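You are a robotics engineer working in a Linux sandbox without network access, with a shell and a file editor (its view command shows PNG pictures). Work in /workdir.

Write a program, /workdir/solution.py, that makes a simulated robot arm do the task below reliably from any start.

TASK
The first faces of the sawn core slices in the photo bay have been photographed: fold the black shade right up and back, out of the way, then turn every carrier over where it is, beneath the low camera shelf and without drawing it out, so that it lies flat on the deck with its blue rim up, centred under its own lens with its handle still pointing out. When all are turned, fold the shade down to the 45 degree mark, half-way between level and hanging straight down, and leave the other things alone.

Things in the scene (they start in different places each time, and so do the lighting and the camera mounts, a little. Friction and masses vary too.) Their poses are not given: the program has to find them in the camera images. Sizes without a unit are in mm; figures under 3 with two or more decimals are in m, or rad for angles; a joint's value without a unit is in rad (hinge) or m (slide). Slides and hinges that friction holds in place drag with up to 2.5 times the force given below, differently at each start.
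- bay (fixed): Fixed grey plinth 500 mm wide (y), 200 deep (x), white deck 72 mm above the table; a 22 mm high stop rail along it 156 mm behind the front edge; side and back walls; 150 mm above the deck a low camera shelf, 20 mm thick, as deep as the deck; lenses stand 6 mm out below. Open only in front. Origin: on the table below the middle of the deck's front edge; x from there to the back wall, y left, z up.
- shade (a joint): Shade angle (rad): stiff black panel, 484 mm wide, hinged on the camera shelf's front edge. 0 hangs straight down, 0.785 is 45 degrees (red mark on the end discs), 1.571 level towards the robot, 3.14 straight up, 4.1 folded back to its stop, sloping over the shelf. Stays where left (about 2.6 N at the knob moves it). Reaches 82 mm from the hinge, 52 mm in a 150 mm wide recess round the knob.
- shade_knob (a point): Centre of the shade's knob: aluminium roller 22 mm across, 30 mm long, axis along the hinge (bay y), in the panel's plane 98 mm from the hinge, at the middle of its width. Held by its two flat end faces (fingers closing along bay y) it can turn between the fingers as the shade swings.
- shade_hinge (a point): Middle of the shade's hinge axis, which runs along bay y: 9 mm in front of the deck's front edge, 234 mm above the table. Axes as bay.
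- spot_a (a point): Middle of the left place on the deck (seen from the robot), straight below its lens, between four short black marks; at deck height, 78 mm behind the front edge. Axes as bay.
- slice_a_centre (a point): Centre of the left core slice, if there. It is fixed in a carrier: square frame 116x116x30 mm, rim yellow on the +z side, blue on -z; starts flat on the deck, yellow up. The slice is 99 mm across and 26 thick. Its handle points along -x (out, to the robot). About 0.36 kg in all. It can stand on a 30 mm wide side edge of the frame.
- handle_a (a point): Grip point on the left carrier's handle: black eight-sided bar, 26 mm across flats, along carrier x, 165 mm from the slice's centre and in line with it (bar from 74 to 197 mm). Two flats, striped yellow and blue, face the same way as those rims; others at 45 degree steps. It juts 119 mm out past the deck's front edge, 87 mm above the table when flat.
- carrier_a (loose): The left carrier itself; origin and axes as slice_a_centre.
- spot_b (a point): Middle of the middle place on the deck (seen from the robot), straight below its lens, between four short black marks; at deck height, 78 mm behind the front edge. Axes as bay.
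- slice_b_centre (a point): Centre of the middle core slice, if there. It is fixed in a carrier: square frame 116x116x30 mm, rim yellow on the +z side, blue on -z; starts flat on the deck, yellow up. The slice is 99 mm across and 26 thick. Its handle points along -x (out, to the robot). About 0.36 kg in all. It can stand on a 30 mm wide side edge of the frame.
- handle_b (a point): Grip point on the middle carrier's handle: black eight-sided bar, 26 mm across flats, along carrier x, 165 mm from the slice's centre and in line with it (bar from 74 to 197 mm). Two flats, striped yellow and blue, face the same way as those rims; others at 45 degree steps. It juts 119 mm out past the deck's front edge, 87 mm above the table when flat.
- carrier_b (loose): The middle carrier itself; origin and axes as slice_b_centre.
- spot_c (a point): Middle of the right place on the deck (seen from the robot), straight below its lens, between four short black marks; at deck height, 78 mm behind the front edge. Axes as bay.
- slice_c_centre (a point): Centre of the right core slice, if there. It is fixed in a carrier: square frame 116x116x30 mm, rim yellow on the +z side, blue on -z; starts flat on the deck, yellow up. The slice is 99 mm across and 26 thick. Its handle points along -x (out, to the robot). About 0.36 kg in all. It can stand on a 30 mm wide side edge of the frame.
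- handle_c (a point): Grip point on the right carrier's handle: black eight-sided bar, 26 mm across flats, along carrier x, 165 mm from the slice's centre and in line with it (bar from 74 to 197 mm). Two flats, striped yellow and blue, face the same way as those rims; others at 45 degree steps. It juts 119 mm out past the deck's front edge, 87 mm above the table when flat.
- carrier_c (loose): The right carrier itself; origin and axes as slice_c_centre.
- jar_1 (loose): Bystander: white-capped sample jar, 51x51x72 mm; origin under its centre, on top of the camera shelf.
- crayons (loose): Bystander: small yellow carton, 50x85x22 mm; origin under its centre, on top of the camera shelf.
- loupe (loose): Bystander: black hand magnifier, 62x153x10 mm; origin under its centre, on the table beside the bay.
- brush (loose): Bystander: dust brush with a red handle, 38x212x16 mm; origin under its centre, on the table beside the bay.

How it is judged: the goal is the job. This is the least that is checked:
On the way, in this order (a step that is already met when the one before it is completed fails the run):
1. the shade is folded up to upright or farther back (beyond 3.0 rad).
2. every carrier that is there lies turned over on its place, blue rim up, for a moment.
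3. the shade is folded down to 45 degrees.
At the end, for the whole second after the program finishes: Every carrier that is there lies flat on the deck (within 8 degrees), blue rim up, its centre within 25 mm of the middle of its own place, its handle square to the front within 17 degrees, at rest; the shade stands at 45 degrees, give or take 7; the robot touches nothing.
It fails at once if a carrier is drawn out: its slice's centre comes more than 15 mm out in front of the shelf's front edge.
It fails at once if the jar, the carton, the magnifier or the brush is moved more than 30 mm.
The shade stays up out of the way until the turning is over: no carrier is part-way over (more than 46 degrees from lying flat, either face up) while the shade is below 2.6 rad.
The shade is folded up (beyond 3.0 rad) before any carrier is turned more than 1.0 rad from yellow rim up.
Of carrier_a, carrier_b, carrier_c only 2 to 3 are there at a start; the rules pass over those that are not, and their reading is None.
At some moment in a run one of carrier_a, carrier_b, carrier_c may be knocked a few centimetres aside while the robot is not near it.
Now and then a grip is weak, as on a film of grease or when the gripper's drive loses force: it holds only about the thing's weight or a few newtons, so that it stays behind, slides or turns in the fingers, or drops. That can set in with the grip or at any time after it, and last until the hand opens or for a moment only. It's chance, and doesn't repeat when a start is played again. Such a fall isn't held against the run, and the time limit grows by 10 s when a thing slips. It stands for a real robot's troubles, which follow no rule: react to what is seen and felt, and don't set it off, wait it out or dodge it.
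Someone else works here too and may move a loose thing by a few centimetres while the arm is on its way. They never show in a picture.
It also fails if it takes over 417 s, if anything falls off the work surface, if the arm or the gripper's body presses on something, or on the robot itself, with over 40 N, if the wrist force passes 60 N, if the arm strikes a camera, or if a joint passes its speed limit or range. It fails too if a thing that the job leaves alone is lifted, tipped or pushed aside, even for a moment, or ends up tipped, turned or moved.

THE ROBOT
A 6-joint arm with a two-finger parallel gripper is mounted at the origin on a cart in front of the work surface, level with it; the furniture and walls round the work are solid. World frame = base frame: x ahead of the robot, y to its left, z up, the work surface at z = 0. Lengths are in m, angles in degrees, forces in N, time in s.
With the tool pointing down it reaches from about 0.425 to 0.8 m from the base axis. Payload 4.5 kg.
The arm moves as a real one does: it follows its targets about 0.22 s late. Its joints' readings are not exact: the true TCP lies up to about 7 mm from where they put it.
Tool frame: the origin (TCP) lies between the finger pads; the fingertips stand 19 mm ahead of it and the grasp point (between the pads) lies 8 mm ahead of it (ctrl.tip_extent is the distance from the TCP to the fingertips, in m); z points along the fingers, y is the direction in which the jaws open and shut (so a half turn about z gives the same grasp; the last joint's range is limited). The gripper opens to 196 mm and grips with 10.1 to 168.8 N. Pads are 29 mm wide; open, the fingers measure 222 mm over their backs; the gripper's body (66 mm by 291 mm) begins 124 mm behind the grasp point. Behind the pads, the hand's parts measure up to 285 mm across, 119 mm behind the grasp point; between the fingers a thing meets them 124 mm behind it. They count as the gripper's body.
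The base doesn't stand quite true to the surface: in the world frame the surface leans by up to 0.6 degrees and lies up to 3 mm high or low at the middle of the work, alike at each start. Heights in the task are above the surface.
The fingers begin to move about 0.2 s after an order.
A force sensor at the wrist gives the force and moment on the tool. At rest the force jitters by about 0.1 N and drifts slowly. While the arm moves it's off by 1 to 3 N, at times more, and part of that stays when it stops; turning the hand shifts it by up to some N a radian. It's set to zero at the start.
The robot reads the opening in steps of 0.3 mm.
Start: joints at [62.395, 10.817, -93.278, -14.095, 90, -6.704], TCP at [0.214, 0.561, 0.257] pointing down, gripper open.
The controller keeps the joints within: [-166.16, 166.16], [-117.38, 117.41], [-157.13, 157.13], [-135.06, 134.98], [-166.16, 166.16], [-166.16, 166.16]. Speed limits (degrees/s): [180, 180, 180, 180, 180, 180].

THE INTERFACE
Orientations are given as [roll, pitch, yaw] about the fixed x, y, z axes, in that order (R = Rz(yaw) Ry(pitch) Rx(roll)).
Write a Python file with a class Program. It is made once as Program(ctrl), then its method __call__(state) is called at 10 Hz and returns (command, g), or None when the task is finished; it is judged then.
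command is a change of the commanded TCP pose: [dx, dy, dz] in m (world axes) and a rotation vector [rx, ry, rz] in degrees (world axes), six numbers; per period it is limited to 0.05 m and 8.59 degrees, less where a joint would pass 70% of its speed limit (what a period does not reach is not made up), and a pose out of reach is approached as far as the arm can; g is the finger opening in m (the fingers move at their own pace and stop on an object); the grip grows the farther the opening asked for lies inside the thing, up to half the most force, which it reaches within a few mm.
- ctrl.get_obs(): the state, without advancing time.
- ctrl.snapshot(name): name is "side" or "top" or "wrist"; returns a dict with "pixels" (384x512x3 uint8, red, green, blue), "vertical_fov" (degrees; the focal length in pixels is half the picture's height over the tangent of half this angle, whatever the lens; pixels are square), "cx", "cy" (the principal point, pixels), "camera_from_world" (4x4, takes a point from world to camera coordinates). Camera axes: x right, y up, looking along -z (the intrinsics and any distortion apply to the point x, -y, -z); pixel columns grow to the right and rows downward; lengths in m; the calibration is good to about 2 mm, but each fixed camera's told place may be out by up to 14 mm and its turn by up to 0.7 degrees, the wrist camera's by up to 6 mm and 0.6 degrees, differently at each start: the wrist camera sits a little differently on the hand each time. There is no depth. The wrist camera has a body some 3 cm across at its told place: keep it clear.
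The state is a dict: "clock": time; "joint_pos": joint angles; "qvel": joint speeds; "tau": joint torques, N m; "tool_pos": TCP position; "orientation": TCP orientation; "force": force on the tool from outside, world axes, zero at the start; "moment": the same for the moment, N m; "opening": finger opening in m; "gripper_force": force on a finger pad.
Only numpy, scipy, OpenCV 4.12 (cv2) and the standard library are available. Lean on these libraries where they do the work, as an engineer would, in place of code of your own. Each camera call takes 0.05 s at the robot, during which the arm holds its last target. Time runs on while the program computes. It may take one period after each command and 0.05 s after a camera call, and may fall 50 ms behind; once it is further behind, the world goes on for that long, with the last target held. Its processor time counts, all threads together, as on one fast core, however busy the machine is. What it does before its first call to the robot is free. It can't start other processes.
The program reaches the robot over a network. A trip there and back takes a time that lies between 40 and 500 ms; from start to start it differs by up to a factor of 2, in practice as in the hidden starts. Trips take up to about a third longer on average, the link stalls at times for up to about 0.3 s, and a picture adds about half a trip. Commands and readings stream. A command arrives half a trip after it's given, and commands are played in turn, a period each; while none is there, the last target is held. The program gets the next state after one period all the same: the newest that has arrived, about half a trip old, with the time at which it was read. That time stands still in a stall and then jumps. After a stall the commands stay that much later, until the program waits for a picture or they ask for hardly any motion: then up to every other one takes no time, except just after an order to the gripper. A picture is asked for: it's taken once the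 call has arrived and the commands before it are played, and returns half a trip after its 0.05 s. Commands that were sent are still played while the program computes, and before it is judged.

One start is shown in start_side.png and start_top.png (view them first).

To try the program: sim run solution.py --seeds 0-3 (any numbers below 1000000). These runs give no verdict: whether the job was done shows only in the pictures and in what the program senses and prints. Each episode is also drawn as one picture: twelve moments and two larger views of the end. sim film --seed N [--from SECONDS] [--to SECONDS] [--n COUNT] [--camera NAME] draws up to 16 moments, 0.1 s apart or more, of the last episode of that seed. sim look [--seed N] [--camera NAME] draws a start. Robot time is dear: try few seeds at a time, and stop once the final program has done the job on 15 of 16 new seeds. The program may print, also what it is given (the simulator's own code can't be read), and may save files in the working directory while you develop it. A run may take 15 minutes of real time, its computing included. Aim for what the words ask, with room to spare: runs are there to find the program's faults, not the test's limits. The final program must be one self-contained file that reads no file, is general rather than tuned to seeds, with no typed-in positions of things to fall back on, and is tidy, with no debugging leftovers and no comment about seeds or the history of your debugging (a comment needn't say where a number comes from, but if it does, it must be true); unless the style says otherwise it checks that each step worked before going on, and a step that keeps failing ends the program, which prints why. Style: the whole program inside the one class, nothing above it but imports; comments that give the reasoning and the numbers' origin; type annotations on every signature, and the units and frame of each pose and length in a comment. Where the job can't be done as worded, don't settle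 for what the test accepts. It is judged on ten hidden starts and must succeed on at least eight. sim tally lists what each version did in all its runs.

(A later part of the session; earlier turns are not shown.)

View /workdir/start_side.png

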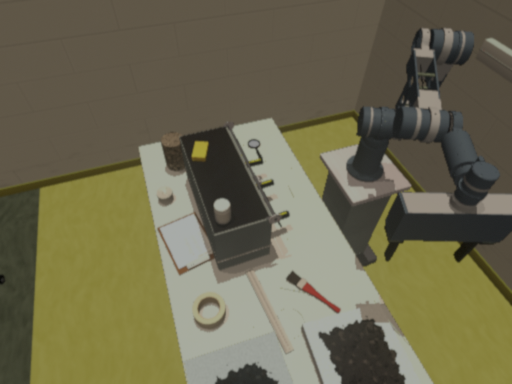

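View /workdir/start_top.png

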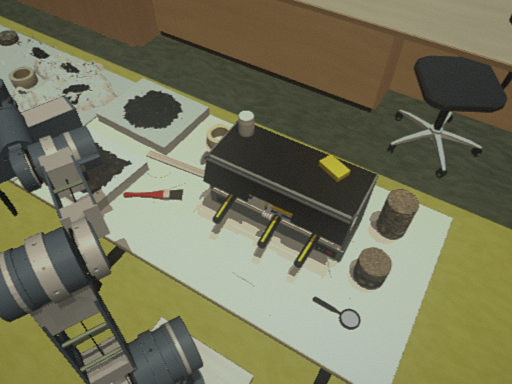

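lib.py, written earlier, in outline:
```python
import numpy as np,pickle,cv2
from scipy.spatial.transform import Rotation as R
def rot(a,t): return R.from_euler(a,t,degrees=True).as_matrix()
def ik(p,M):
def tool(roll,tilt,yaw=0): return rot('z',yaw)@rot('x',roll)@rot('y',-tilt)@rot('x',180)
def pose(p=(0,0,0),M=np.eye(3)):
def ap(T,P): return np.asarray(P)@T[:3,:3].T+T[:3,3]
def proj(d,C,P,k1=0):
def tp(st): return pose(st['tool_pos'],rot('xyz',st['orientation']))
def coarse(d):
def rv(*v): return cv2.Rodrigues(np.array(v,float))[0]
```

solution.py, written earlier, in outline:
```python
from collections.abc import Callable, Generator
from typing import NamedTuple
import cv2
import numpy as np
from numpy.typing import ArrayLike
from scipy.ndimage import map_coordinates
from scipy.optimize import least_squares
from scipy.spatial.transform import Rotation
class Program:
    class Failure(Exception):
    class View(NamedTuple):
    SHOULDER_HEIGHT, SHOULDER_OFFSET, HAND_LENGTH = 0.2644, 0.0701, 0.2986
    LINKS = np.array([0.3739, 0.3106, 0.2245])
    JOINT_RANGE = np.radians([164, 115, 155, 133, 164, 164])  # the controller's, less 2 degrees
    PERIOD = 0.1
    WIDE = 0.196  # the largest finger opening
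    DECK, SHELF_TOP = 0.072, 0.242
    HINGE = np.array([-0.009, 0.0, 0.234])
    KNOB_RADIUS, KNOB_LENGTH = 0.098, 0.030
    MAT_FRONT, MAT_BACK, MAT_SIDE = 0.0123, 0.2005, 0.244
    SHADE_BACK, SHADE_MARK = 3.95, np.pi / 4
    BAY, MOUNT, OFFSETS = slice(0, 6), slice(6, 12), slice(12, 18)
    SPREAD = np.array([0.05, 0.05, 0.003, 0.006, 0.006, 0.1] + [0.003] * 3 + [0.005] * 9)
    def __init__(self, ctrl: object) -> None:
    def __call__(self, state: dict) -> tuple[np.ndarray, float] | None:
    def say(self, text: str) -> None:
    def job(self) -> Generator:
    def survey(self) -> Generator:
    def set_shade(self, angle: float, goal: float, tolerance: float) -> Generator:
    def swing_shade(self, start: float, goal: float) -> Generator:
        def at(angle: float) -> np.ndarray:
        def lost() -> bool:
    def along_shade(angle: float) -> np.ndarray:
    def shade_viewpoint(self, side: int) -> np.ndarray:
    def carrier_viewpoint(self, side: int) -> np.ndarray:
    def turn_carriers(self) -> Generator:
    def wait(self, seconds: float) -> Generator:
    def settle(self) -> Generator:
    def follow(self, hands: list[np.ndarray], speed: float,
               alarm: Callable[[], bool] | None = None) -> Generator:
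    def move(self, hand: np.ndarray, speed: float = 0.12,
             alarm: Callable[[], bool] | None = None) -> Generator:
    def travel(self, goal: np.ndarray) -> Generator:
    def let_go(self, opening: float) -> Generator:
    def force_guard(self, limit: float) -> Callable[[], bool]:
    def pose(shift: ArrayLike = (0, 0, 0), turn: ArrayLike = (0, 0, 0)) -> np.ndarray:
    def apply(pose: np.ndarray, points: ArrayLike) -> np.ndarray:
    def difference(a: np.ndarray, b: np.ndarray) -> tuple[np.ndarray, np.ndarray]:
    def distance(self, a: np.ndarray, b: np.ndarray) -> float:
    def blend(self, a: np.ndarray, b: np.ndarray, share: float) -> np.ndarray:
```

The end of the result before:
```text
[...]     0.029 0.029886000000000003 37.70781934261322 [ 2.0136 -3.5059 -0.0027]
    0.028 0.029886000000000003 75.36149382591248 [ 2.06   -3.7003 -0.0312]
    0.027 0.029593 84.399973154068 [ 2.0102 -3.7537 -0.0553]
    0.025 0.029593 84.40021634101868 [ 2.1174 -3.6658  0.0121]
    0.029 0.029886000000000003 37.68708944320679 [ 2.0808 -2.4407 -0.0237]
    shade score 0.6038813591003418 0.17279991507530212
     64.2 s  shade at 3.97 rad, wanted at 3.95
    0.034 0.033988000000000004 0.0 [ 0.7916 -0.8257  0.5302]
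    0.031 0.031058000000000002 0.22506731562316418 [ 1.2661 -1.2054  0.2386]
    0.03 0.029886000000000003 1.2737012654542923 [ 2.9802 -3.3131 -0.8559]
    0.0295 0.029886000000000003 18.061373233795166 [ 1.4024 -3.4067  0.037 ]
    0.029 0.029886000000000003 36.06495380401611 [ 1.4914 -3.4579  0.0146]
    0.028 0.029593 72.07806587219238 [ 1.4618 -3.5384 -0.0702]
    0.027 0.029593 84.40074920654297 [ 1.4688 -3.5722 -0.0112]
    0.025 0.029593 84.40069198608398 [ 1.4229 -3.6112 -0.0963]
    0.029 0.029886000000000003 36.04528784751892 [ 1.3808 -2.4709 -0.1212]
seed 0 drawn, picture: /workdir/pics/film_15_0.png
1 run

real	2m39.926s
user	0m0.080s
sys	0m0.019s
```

```bash
cd /workdir; cat > tr.py <<'E'
from lib import *
import sys
from solution import Program
log,views=pickle.load(open(f'd/run{sys.argv[1]}.pkl','rb'));P=Program(None);P.calibration=views[-1][4]
for l in log[::int(sys.argv[4])]:
    if float(sys.argv[2])<=l['clock']<=float(sys.argv[3]):
        P.target=tp(l);h=P.current_hand();k=ap(h,[0,0,.003])-P.HINGE
        print('%.1f'%l['clock'],(h[:3,3]*1e3).round(1),'roll %.0f a %.2f'%(np.degrees(np.arctan2(h[1,2],-h[2,2])),np.arctan2(-k[0],-k[2])%6.283),'lag',((l['tool_pos']-l['target'][:3,3])*1e3).round(1),'F',l['force'].round(1),'M',l['moment'].round(2),'%.1f %.1f'%(l['opening']*1e3,l['gripper_force']))
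E
python3 tr.py 0 25 34 3;echo; python3 tr.py 0 93 101 2
python3 -c "
from lib import *
l,v=pickle.load(open('d/run0.pkl','rb'));print([(x[0],x[1]) for x in v])
v=[x[2] for x in v[5:]];v+=v[:1]*(-len(v)%3)
cv2.imwrite('d/a.png',np.vstack([np.hstack(v[i:i+3]) for i in range(0,len(v),3)])[:,:,::-1])"
```

View /workdir/d/a.png

View /workdir/pics/film_15_0.png

```text
25.2 [-49.2  -0.5 147.1] roll -0 a 0.41 lag [ 0.  -0.5  0.1] F [ 3.3 -3.4 -1.4] M [-0.66  0.51 -0.28] 29.6 84.4
25.5 [-49.2  -0.5 147.1] roll -0 a 0.41 lag [ 0.1 -0.5  0.1] F [ 3.4 -3.4 -1.4] M [-0.66  0.51 -0.28] 29.6 84.4
25.8 [-49.2  -0.5 147.1] roll -0 a 0.41 lag [ 0.1 -0.5  0.1] F [ 3.4 -3.4 -1.4] M [-0.66  0.5  -0.28] 29.6 84.4
26.1 [-49.2  -0.5 147.1] roll -0 a 0.41 lag [ 0.1 -0.5  0.1] F [ 3.4 -3.4 -1.4] M [-0.67  0.5  -0.29] 29.6 84.4
26.4 [-49.2  -0.5 147.1] roll -0 a 0.41 lag [ 0.1 -0.5  0.1] F [ 3.3 -3.4 -1.4] M [-0.68  0.51 -0.28] 29.6 84.4
26.7 [-49.2  -0.5 147.1] roll -0 a 0.41 lag [ 0.  -0.5  0.1] F [ 3.3 -2.2 -1.4] M [-0.38  0.51 -0.16] 29.9 37.3
26.9 [-49.2  -0.5 147.1] roll -0 a 0.41 lag [ 0.9 -0.4 -0.3] F [ 3.3 -2.3 -1.4] M [-0.38  0.52 -0.17] 29.9 37.3
27.3 [-49.2  -0.5 147.1] roll -0 a 0.41 lag [ 5.2 -0.3 -2.4] F [ 3.4 -2.3 -1.4] M [-0.38  0.5  -0.16] 29.9 37.3
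27.6 [-49.5  -0.5 147.2] roll -0 a 0.41 lag [12.5 -0.1 -6.7] F [ 6.5 -2.6 -1.5] M [-0.51 -0.11 -0.23] 29.9 37.3
27.9 [-53.   -0.4 148.7] roll -0 a 0.45 lag [ 19.3   0.1 -12.4] F [ 9.2 -5.3 -3.5] M [-1.17 -0.26 -0.52] 29.9 37.4
28.2 [-59.7  -0.4 152.2] roll -0 a 0.53 lag [ 24.    0.3 -20.2] F [ 9.  -4.3 -4.5] M [-0.94 -0.14 -0.38] 29.9 37.4
28.4 [-67.1  -0.4 156.7] roll -0 a 0.62 lag [ 27.7   0.4 -31.2] F [ 8.4 -3.9 -4.6] M [-0.82  0.03 -0.34] 29.9 37.4
28.8 [-79.5  -0.5 166.7] roll -0 a 0.78 lag [ 23.9   0.4 -41.1] F [ 6.9 -3.9 -5.6] M [-0.84  0.45 -0.35] 29.9 37.4
29.1 [-87.8  -0.5 175.5] roll -0 a 0.90 lag [ 19.9   0.4 -55.8] F [ 7.8 -4.2 -6.9] M [-0.85  0.57 -0.35] 29.9 37.4
29.4 [-97.7  -0.5 189.8] roll -0 a 1.08 lag [  8.2   0.3 -66.8] F [ 7.5 -4.2 -6.9] M [-0.87  0.43 -0.35] 29.9 37.4
29.7 [-106.3   -0.5  210.3] roll -0 a 1.30 lag [ -9.2  -0.1 -71. ] F [ 4.5 -4.2 -9.6] M [-0.92  1.5  -0.35] 29.9 37.4
30.0 [-109.8   -0.5  231.9] roll -0 a 1.52 lag [-28.   -0.5 -71.3] F [ -3.2  -4.2 -10. ] M [-1.04  3.6  -0.36] 29.9 37.5
30.1 [-109.4   -0.5  244.6] roll -0 a 1.65 lag [-48.   -0.9 -75.3] F [-14.4  -6.   -8.2] M [-1.39  6.11 -0.46] 29.9 37.5
30.6 [-96.7  -0.5 281.2] roll -0 a 2.04 lag [-35.1  -1.  -38.7] F [-28.8  -3.7   4.6] M [-0.55  8.58 -0.13] 29.9 37.4
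30.9 [-78.3  -0.5 305.4] roll -0 a 2.36 lag [-16.7  -0.8 -14.6] F [-17.   -4.2   4. ] M [-0.86  5.48 -0.29] 29.9 37.4
31.2 [-63.6  -0.1 318.5] roll -0 a 2.56 lag [-1.9 -0.1 -1.6] F [ 1.2 -0.6  1.1] M [-0.04  0.89 -0.  ] 41.9 0.0
31.5 [-61.9   0.1 320. ] roll -0 a 2.58 lag [ 2.4  0.2 -6.6] F [ 0.9 -0.8  0.2] M [-0.06  0.99 -0.01] 69.7 0.0
31.8 [-61.7   0.1 320.2] roll -0 a 2.59 lag [ 13.1   0.7 -32.6] F [ 0.8 -0.7  0.2] M [-0.06  0.98 -0.01] 70.0 0.0
32.1 [-64.5   0.4 326.5] roll 0 a 2.60 lag [ 18.9   1.2 -47.6] F [ 0.7 -0.6  0.1] M [-0.05  0.98 -0.01] 70.0 0.0
32.4 [-70.3   0.3 341.4] roll 0 a 2.62 lag [ 13.8   0.9 -34.4] F [ 1.1 -0.3 -0.2] M [-0.05  0.97 -0.01] 70.0 0.0
32.7 [-79.7   0.3 365.7] roll 0 a 2.65 lag [  4.5   0.4 -10. ] F [ 1.  -0.4  1.1] M [-0.05  0.97 -0.01] 70.0 0.0
33.0 [-83.7   0.1 374.8] roll -0 a 2.65 lag [ 0.5  0.2 -0.9] F [ 0.4 -0.9  0.7] M [-0.04  0.99 -0.  ] 70.0 0.0
33.3 [-84.2   0.1 375.7] roll -0 a 2.65 lag [ 3.8  9.7 -3.2] F [ 0.7 -0.6  0.5] M [-0.05  0.97 -0.01] 70.0 0.0
33.6 [-84.2   0.1 375.8] roll -0 a 2.65 lag [ 19.5  50.4 -16.6] F [ 0.8 -0.6  0.5] M [-0.05  0.98 -0.01] 70.0 0.0
33.9 [-87.7  -8.4 378.5] roll 2 a 2.64 lag [ 31.8  82.4 -27.5] F [ 1.2 -0.2  0.9] M [0.01 0.96 0.04] 95.8 0.0

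93.2 [ 62.1  -0.5 303.2] roll -0 a 3.97 lag [ 0.1 -0.5  0.1] F [ 1.4 -3.4 -0. ] M [-0.68  0.83 -0.27] 29.9 36.1
93.3 [ 62.1  -0.5 303.2] roll -0 a 3.97 lag [ 0.1 -0.5  0.1] F [ 1.5 -3.5  0. ] M [-0.68  0.83 -0.26] 29.9 36.1
93.5 [ 62.1  -0.5 303.2] roll -0 a 3.97 lag [ 0.1 -0.5  0.1] F [ 1.5 -3.6 -0.1] M [-0.69  0.8  -0.27] 29.6 72.1
93.7 [ 62.1  -0.5 303.2] roll -0 a 3.97 lag [ 0.1 -0.5  0.1] F [ 1.4 -3.6 -0. ] M [-0.69  0.82 -0.26] 29.6 72.1
93.9 [ 62.1  -0.5 303.2] roll -0 a 3.97 lag [ 0.1 -0.5  0.1] F [ 1.4 -3.6 -0. ] M [-0.7   0.81 -0.26] 29.6 72.1
94.1 [ 62.1  -0.5 303.2] roll -0 a 3.97 lag [ 0.1 -0.5  0.1] F [ 1.4 -3.7 -0. ] M [-0.68  0.82 -0.28] 29.6 72.1
94.3 [ 62.1  -0.5 303.2] roll -0 a 3.97 lag [ 0.1 -0.5  0.1] F [ 1.5 -3.6 -0.1] M [-0.69  0.82 -0.27] 29.6 72.1
94.5 [ 62.1  -0.5 303.2] roll -0 a 3.97 lag [ 0.1 -0.5  0.1] F [ 1.5 -3.6 -0.1] M [-0.7   0.81 -0.28] 29.6 84.4
94.7 [ 62.1  -0.5 303.2] roll -0 a 3.97 lag [ 0.1 -0.5  0.1] F [ 1.6 -3.6 -0.1] M [-0.71  0.81 -0.26] 29.6 84.4
94.9 [ 62.1  -0.5 303.2] roll -0 a 3.97 lag [ 0.1 -0.5  0.1] F [ 1.4 -3.6 -0. ] M [-0.7   0.8  -0.28] 29.6 84.4
95.2 [ 62.1  -0.5 303.2] roll -0 a 3.97 lag [ 0.1 -0.5  0.1] F [ 1.5 -3.6  0. ] M [-0.69  0.81 -0.27] 29.6 84.4
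95.3 [ 62.1  -0.5 303.2] roll -0 a 3.97 lag [ 0.1 -0.5  0.1] F [ 1.5 -3.7 -0. ] M [-0.7   0.82 -0.27] 29.6 84.4
95.5 [ 62.1  -0.5 303.2] roll -0 a 3.97 lag [ 0.1 -0.5  0.1] F [ 1.5 -3.6 -0.1] M [-0.71  0.81 -0.27] 29.6 84.4
95.7 [ 62.1  -0.5 303.2] roll -0 a 3.97 lag [ 0.1 -0.5  0.1] F [ 1.5 -3.6 -0. ] M [-0.71  0.81 -0.27] 29.6 84.4
95.9 [ 62.1  -0.5 303.2] roll -0 a 3.97 lag [ 0.1 -0.5  0.1] F [ 1.5 -3.6 -0.1] M [-0.7   0.8  -0.27] 29.6 84.4
96.1 [ 62.1  -0.5 303.2] roll -0 a 3.97 lag [ 0.1 -0.5  0.1] F [ 1.4 -3.6  0.1] M [-0.71  0.81 -0.28] 29.6 84.4
96.3 [ 62.1  -0.5 303.2] roll -0 a 3.97 lag [ 0.1 -0.5  0.1] F [ 1.5 -3.7 -0.1] M [-0.7   0.79 -0.27] 29.6 84.4
96.5 [ 62.1  -0.5 303.2] roll -0 a 3.97 lag [ 0.1 -0.5  0.1] F [ 1.4 -2.6 -0.1] M [-0.42  0.81 -0.17] 29.9 36.0
96.7 [ 62.1  -0.5 303.2] roll -0 a 3.97 lag [ 0.1 -0.5  0.1] F [ 1.5 -2.5 -0.1] M [-0.42  0.81 -0.16] 29.9 36.0
96.9 [ 62.1  -0.5 303.2] roll -0 a 3.97 lag [ 0.8 -0.5 -0.6] F [ 1.5 -2.5 -0.1] M [-0.42  0.81 -0.16] 29.9 36.0
97.2 [ 62.1  -0.5 303.2] roll -0 a 3.97 lag [ 2.8 -0.4 -2.7] F [ 1.5 -2.5 -0.1] M [-0.43  0.81 -0.16] 29.9 36.0
97.3 [ 62.1  -0.5 303.2] roll -0 a 3.97 lag [ 6.2 -0.3 -6.1] F [ 1.5 -2.5 -0.1] M [-0.43  0.8  -0.17] 29.9 36.0
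97.5 [ 62.   -0.5 303.3] roll -0 a 3.97 lag [ 11.2  -0.2 -10.3] F [ 6.5 -3.  -1.4] M [-0.57 -0.29 -0.25] 29.9 36.1
97.7 [ 60.4  -0.5 304.9] roll -0 a 3.94 lag [ 16.5   0.  -13.7] F [ 9.8 -5.7 -3.5] M [-1.3  -1.28 -0.57] 29.9 36.2
97.9 [ 57.9  -0.5 307.3] roll -0 a 3.91 lag [ 22.6   0.2 -16.4] F [ 9.5 -5.4 -3.8] M [-1.22 -1.23 -0.53] 29.9 36.1
98.1 [ 52.8  -0.5 311.7] roll -0 a 3.84 lag [ 28.2   0.3 -16.8] F [ 9.6 -5.2 -4. ] M [-1.15 -1.13 -0.48] 29.9 36.1
98.3 [ 46.8  -0.5 316.1] roll -0 a 3.76 lag [ 34.6   0.4 -16.2] F [ 9.1 -4.4 -3.6] M [-1.02 -1.04 -0.42] 29.9 36.2
98.5 [ 37.9  -0.5 321.4] roll -0 a 3.66 lag [ 39.8   0.5 -13.2] F [ 9.1 -3.7 -4.3] M [-0.92 -0.93 -0.38] 29.9 36.2
98.7 [ 28.2  -0.5 325.9] roll -0 a 3.55 lag [45.4  0.6 -8.8] F [ 8.3 -4.4 -5.4] M [-0.95 -0.82 -0.38] 29.9 36.2
98.9 [ 17.3  -0.5 329.4] roll -0 a 3.43 lag [50.5  0.7 -2.8] F [ 8.3 -4.3 -5.6] M [-0.94 -0.76 -0.39] 29.9 36.3
[('top', 0.0), ('wrist', 4.2583), ('wrist', 6.6417), ('wrist', 9.0167), ('wrist', 11.5), ('wrist', 35.0917), ('wrist', 37.9667), ('wrist', 61.3417), ('wrist', 64.2417), ('wrist', 66.7417), ('wrist', 69.4167), ('wrist', 74.0333), ('top', 74.0333), ('side', 74.0333), ('wrist', 81.3667), ('top', 81.3667)]
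```

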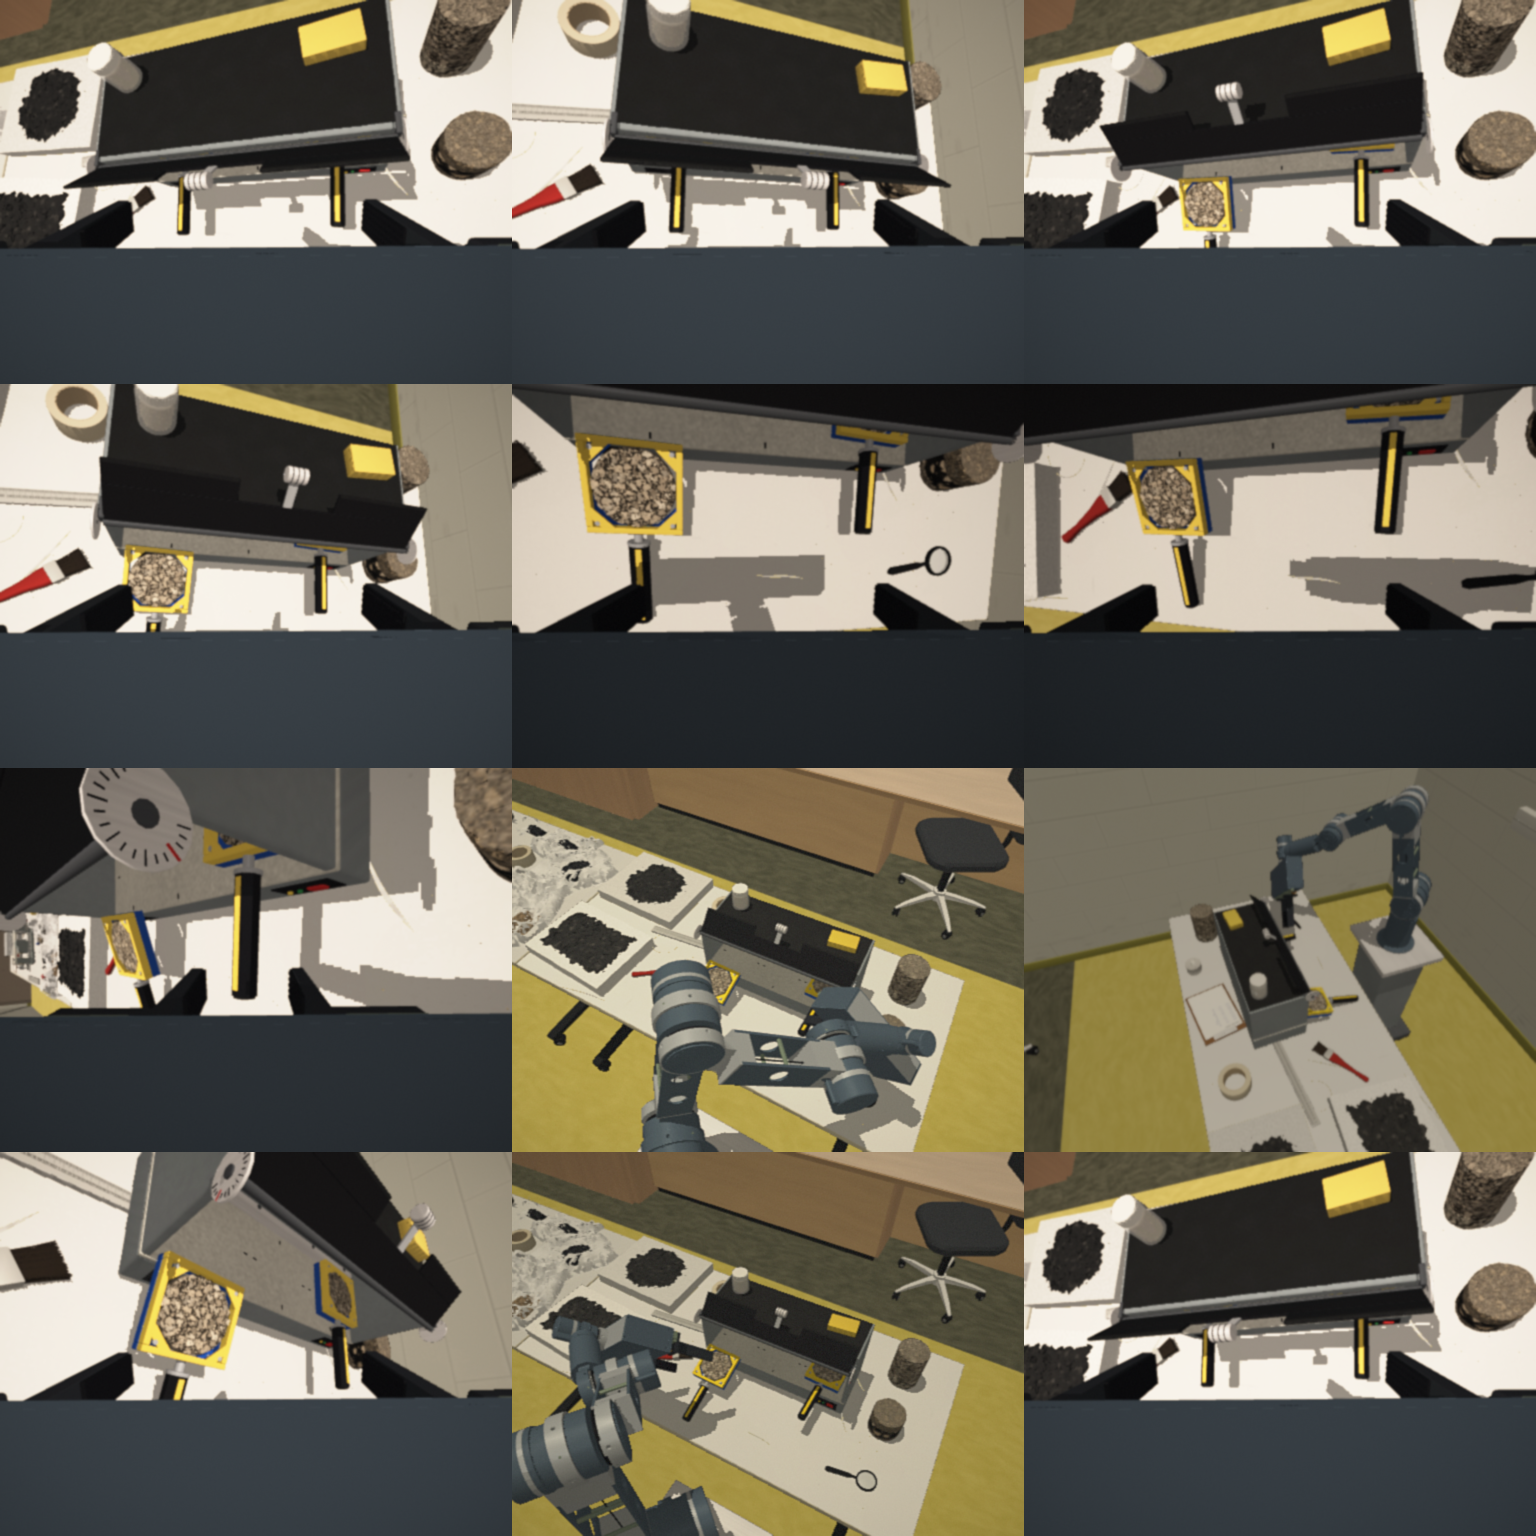

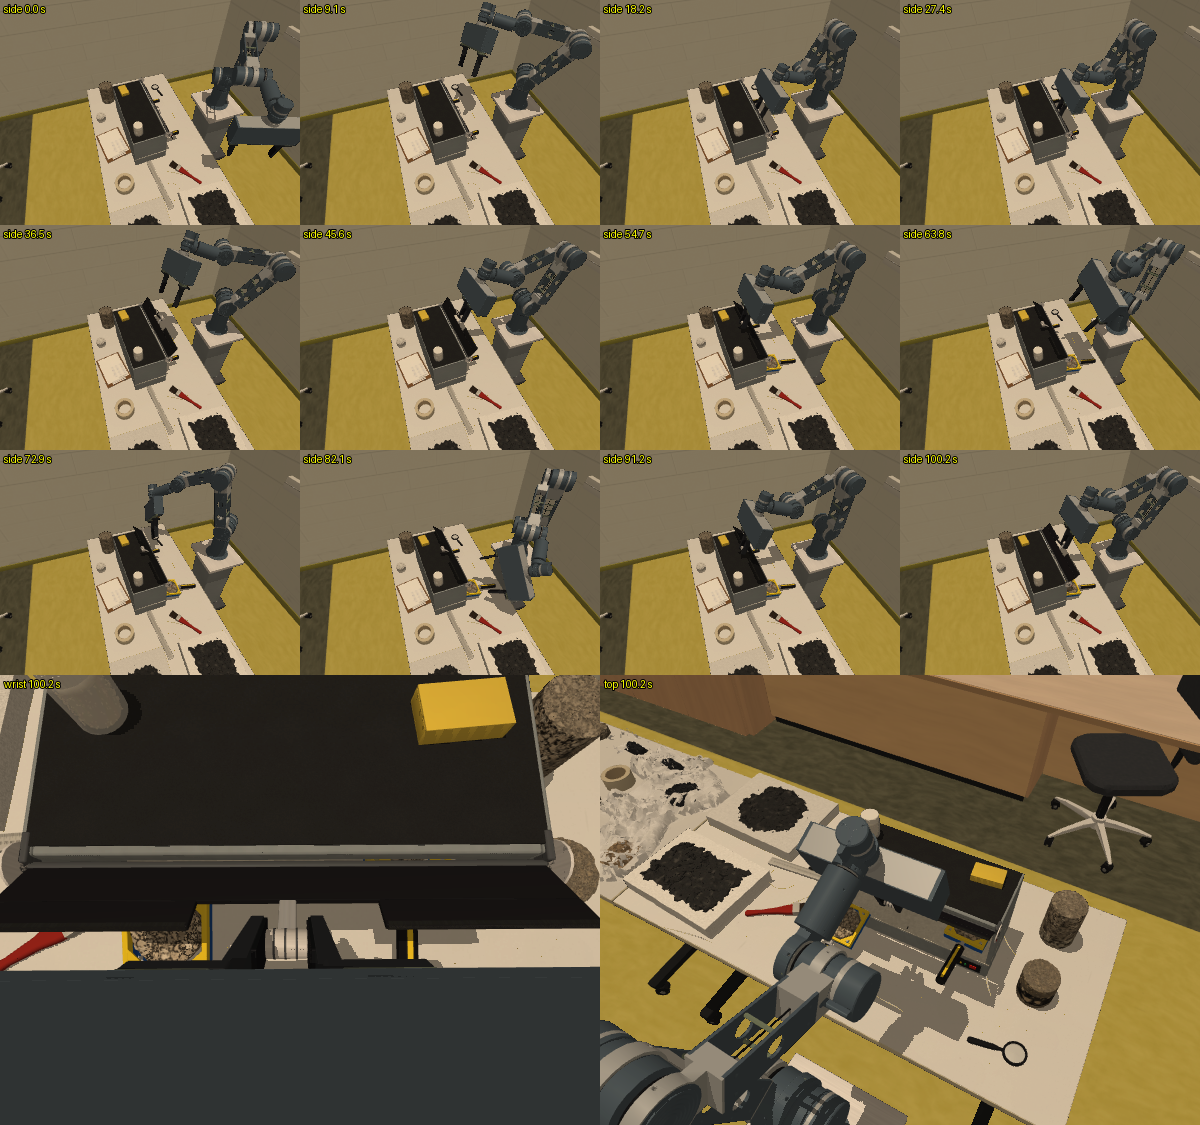

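```bash
cd /workdir; f=$(sim film --seed 0 --from 52.6 --to 53.7 --n 12 --camera side | grep -o '/workdir.*png'); cp $f d/b.png
python3 -c "
from lib import *
l,v=pickle.load(open('d/run0.pkl','rb'))
cv2.imwrite('d/a.png',cv2.resize(np.vstack([v[i][2][:200 if i<14 else 250] for i in (9,10,14)]),None,fx=3,fy=3,interpolation=cv2.INTER_CUBIC)[:,:,::-1])
from solution import Program
P=Program(None);o=[]
for i,z in((9,.072),(10,.072),(14,.072),(9,.102),(10,.102)):
    w=P.View(v[i][2],None,*v[i][3]);x,y=np.mgrid[.16:-.14:-.001,.27:-.27:-.001]
    u=P.project(w,P.camera_from_bay(w,v[i][4]),np.dstack([x,y,x*0+z])).astype('f');im=cv2.remap(w.rgb,u,None,1);im[160,::4]=255,0,0;im[::4,[110,270,430]]=255,0,0;o.append(im)
o.append(o[0]*0)
cv2.imwrite('d/c.png',cv2.resize(np.vstack([np.hstack(o[k:k+2]) for k in(0,2,4)]),None,fx=1.8,fy=1.8)[:,:,::-1])
"
```

View /workdir/d/b.png

View /workdir/d/a.png

View /workdir/d/c.png

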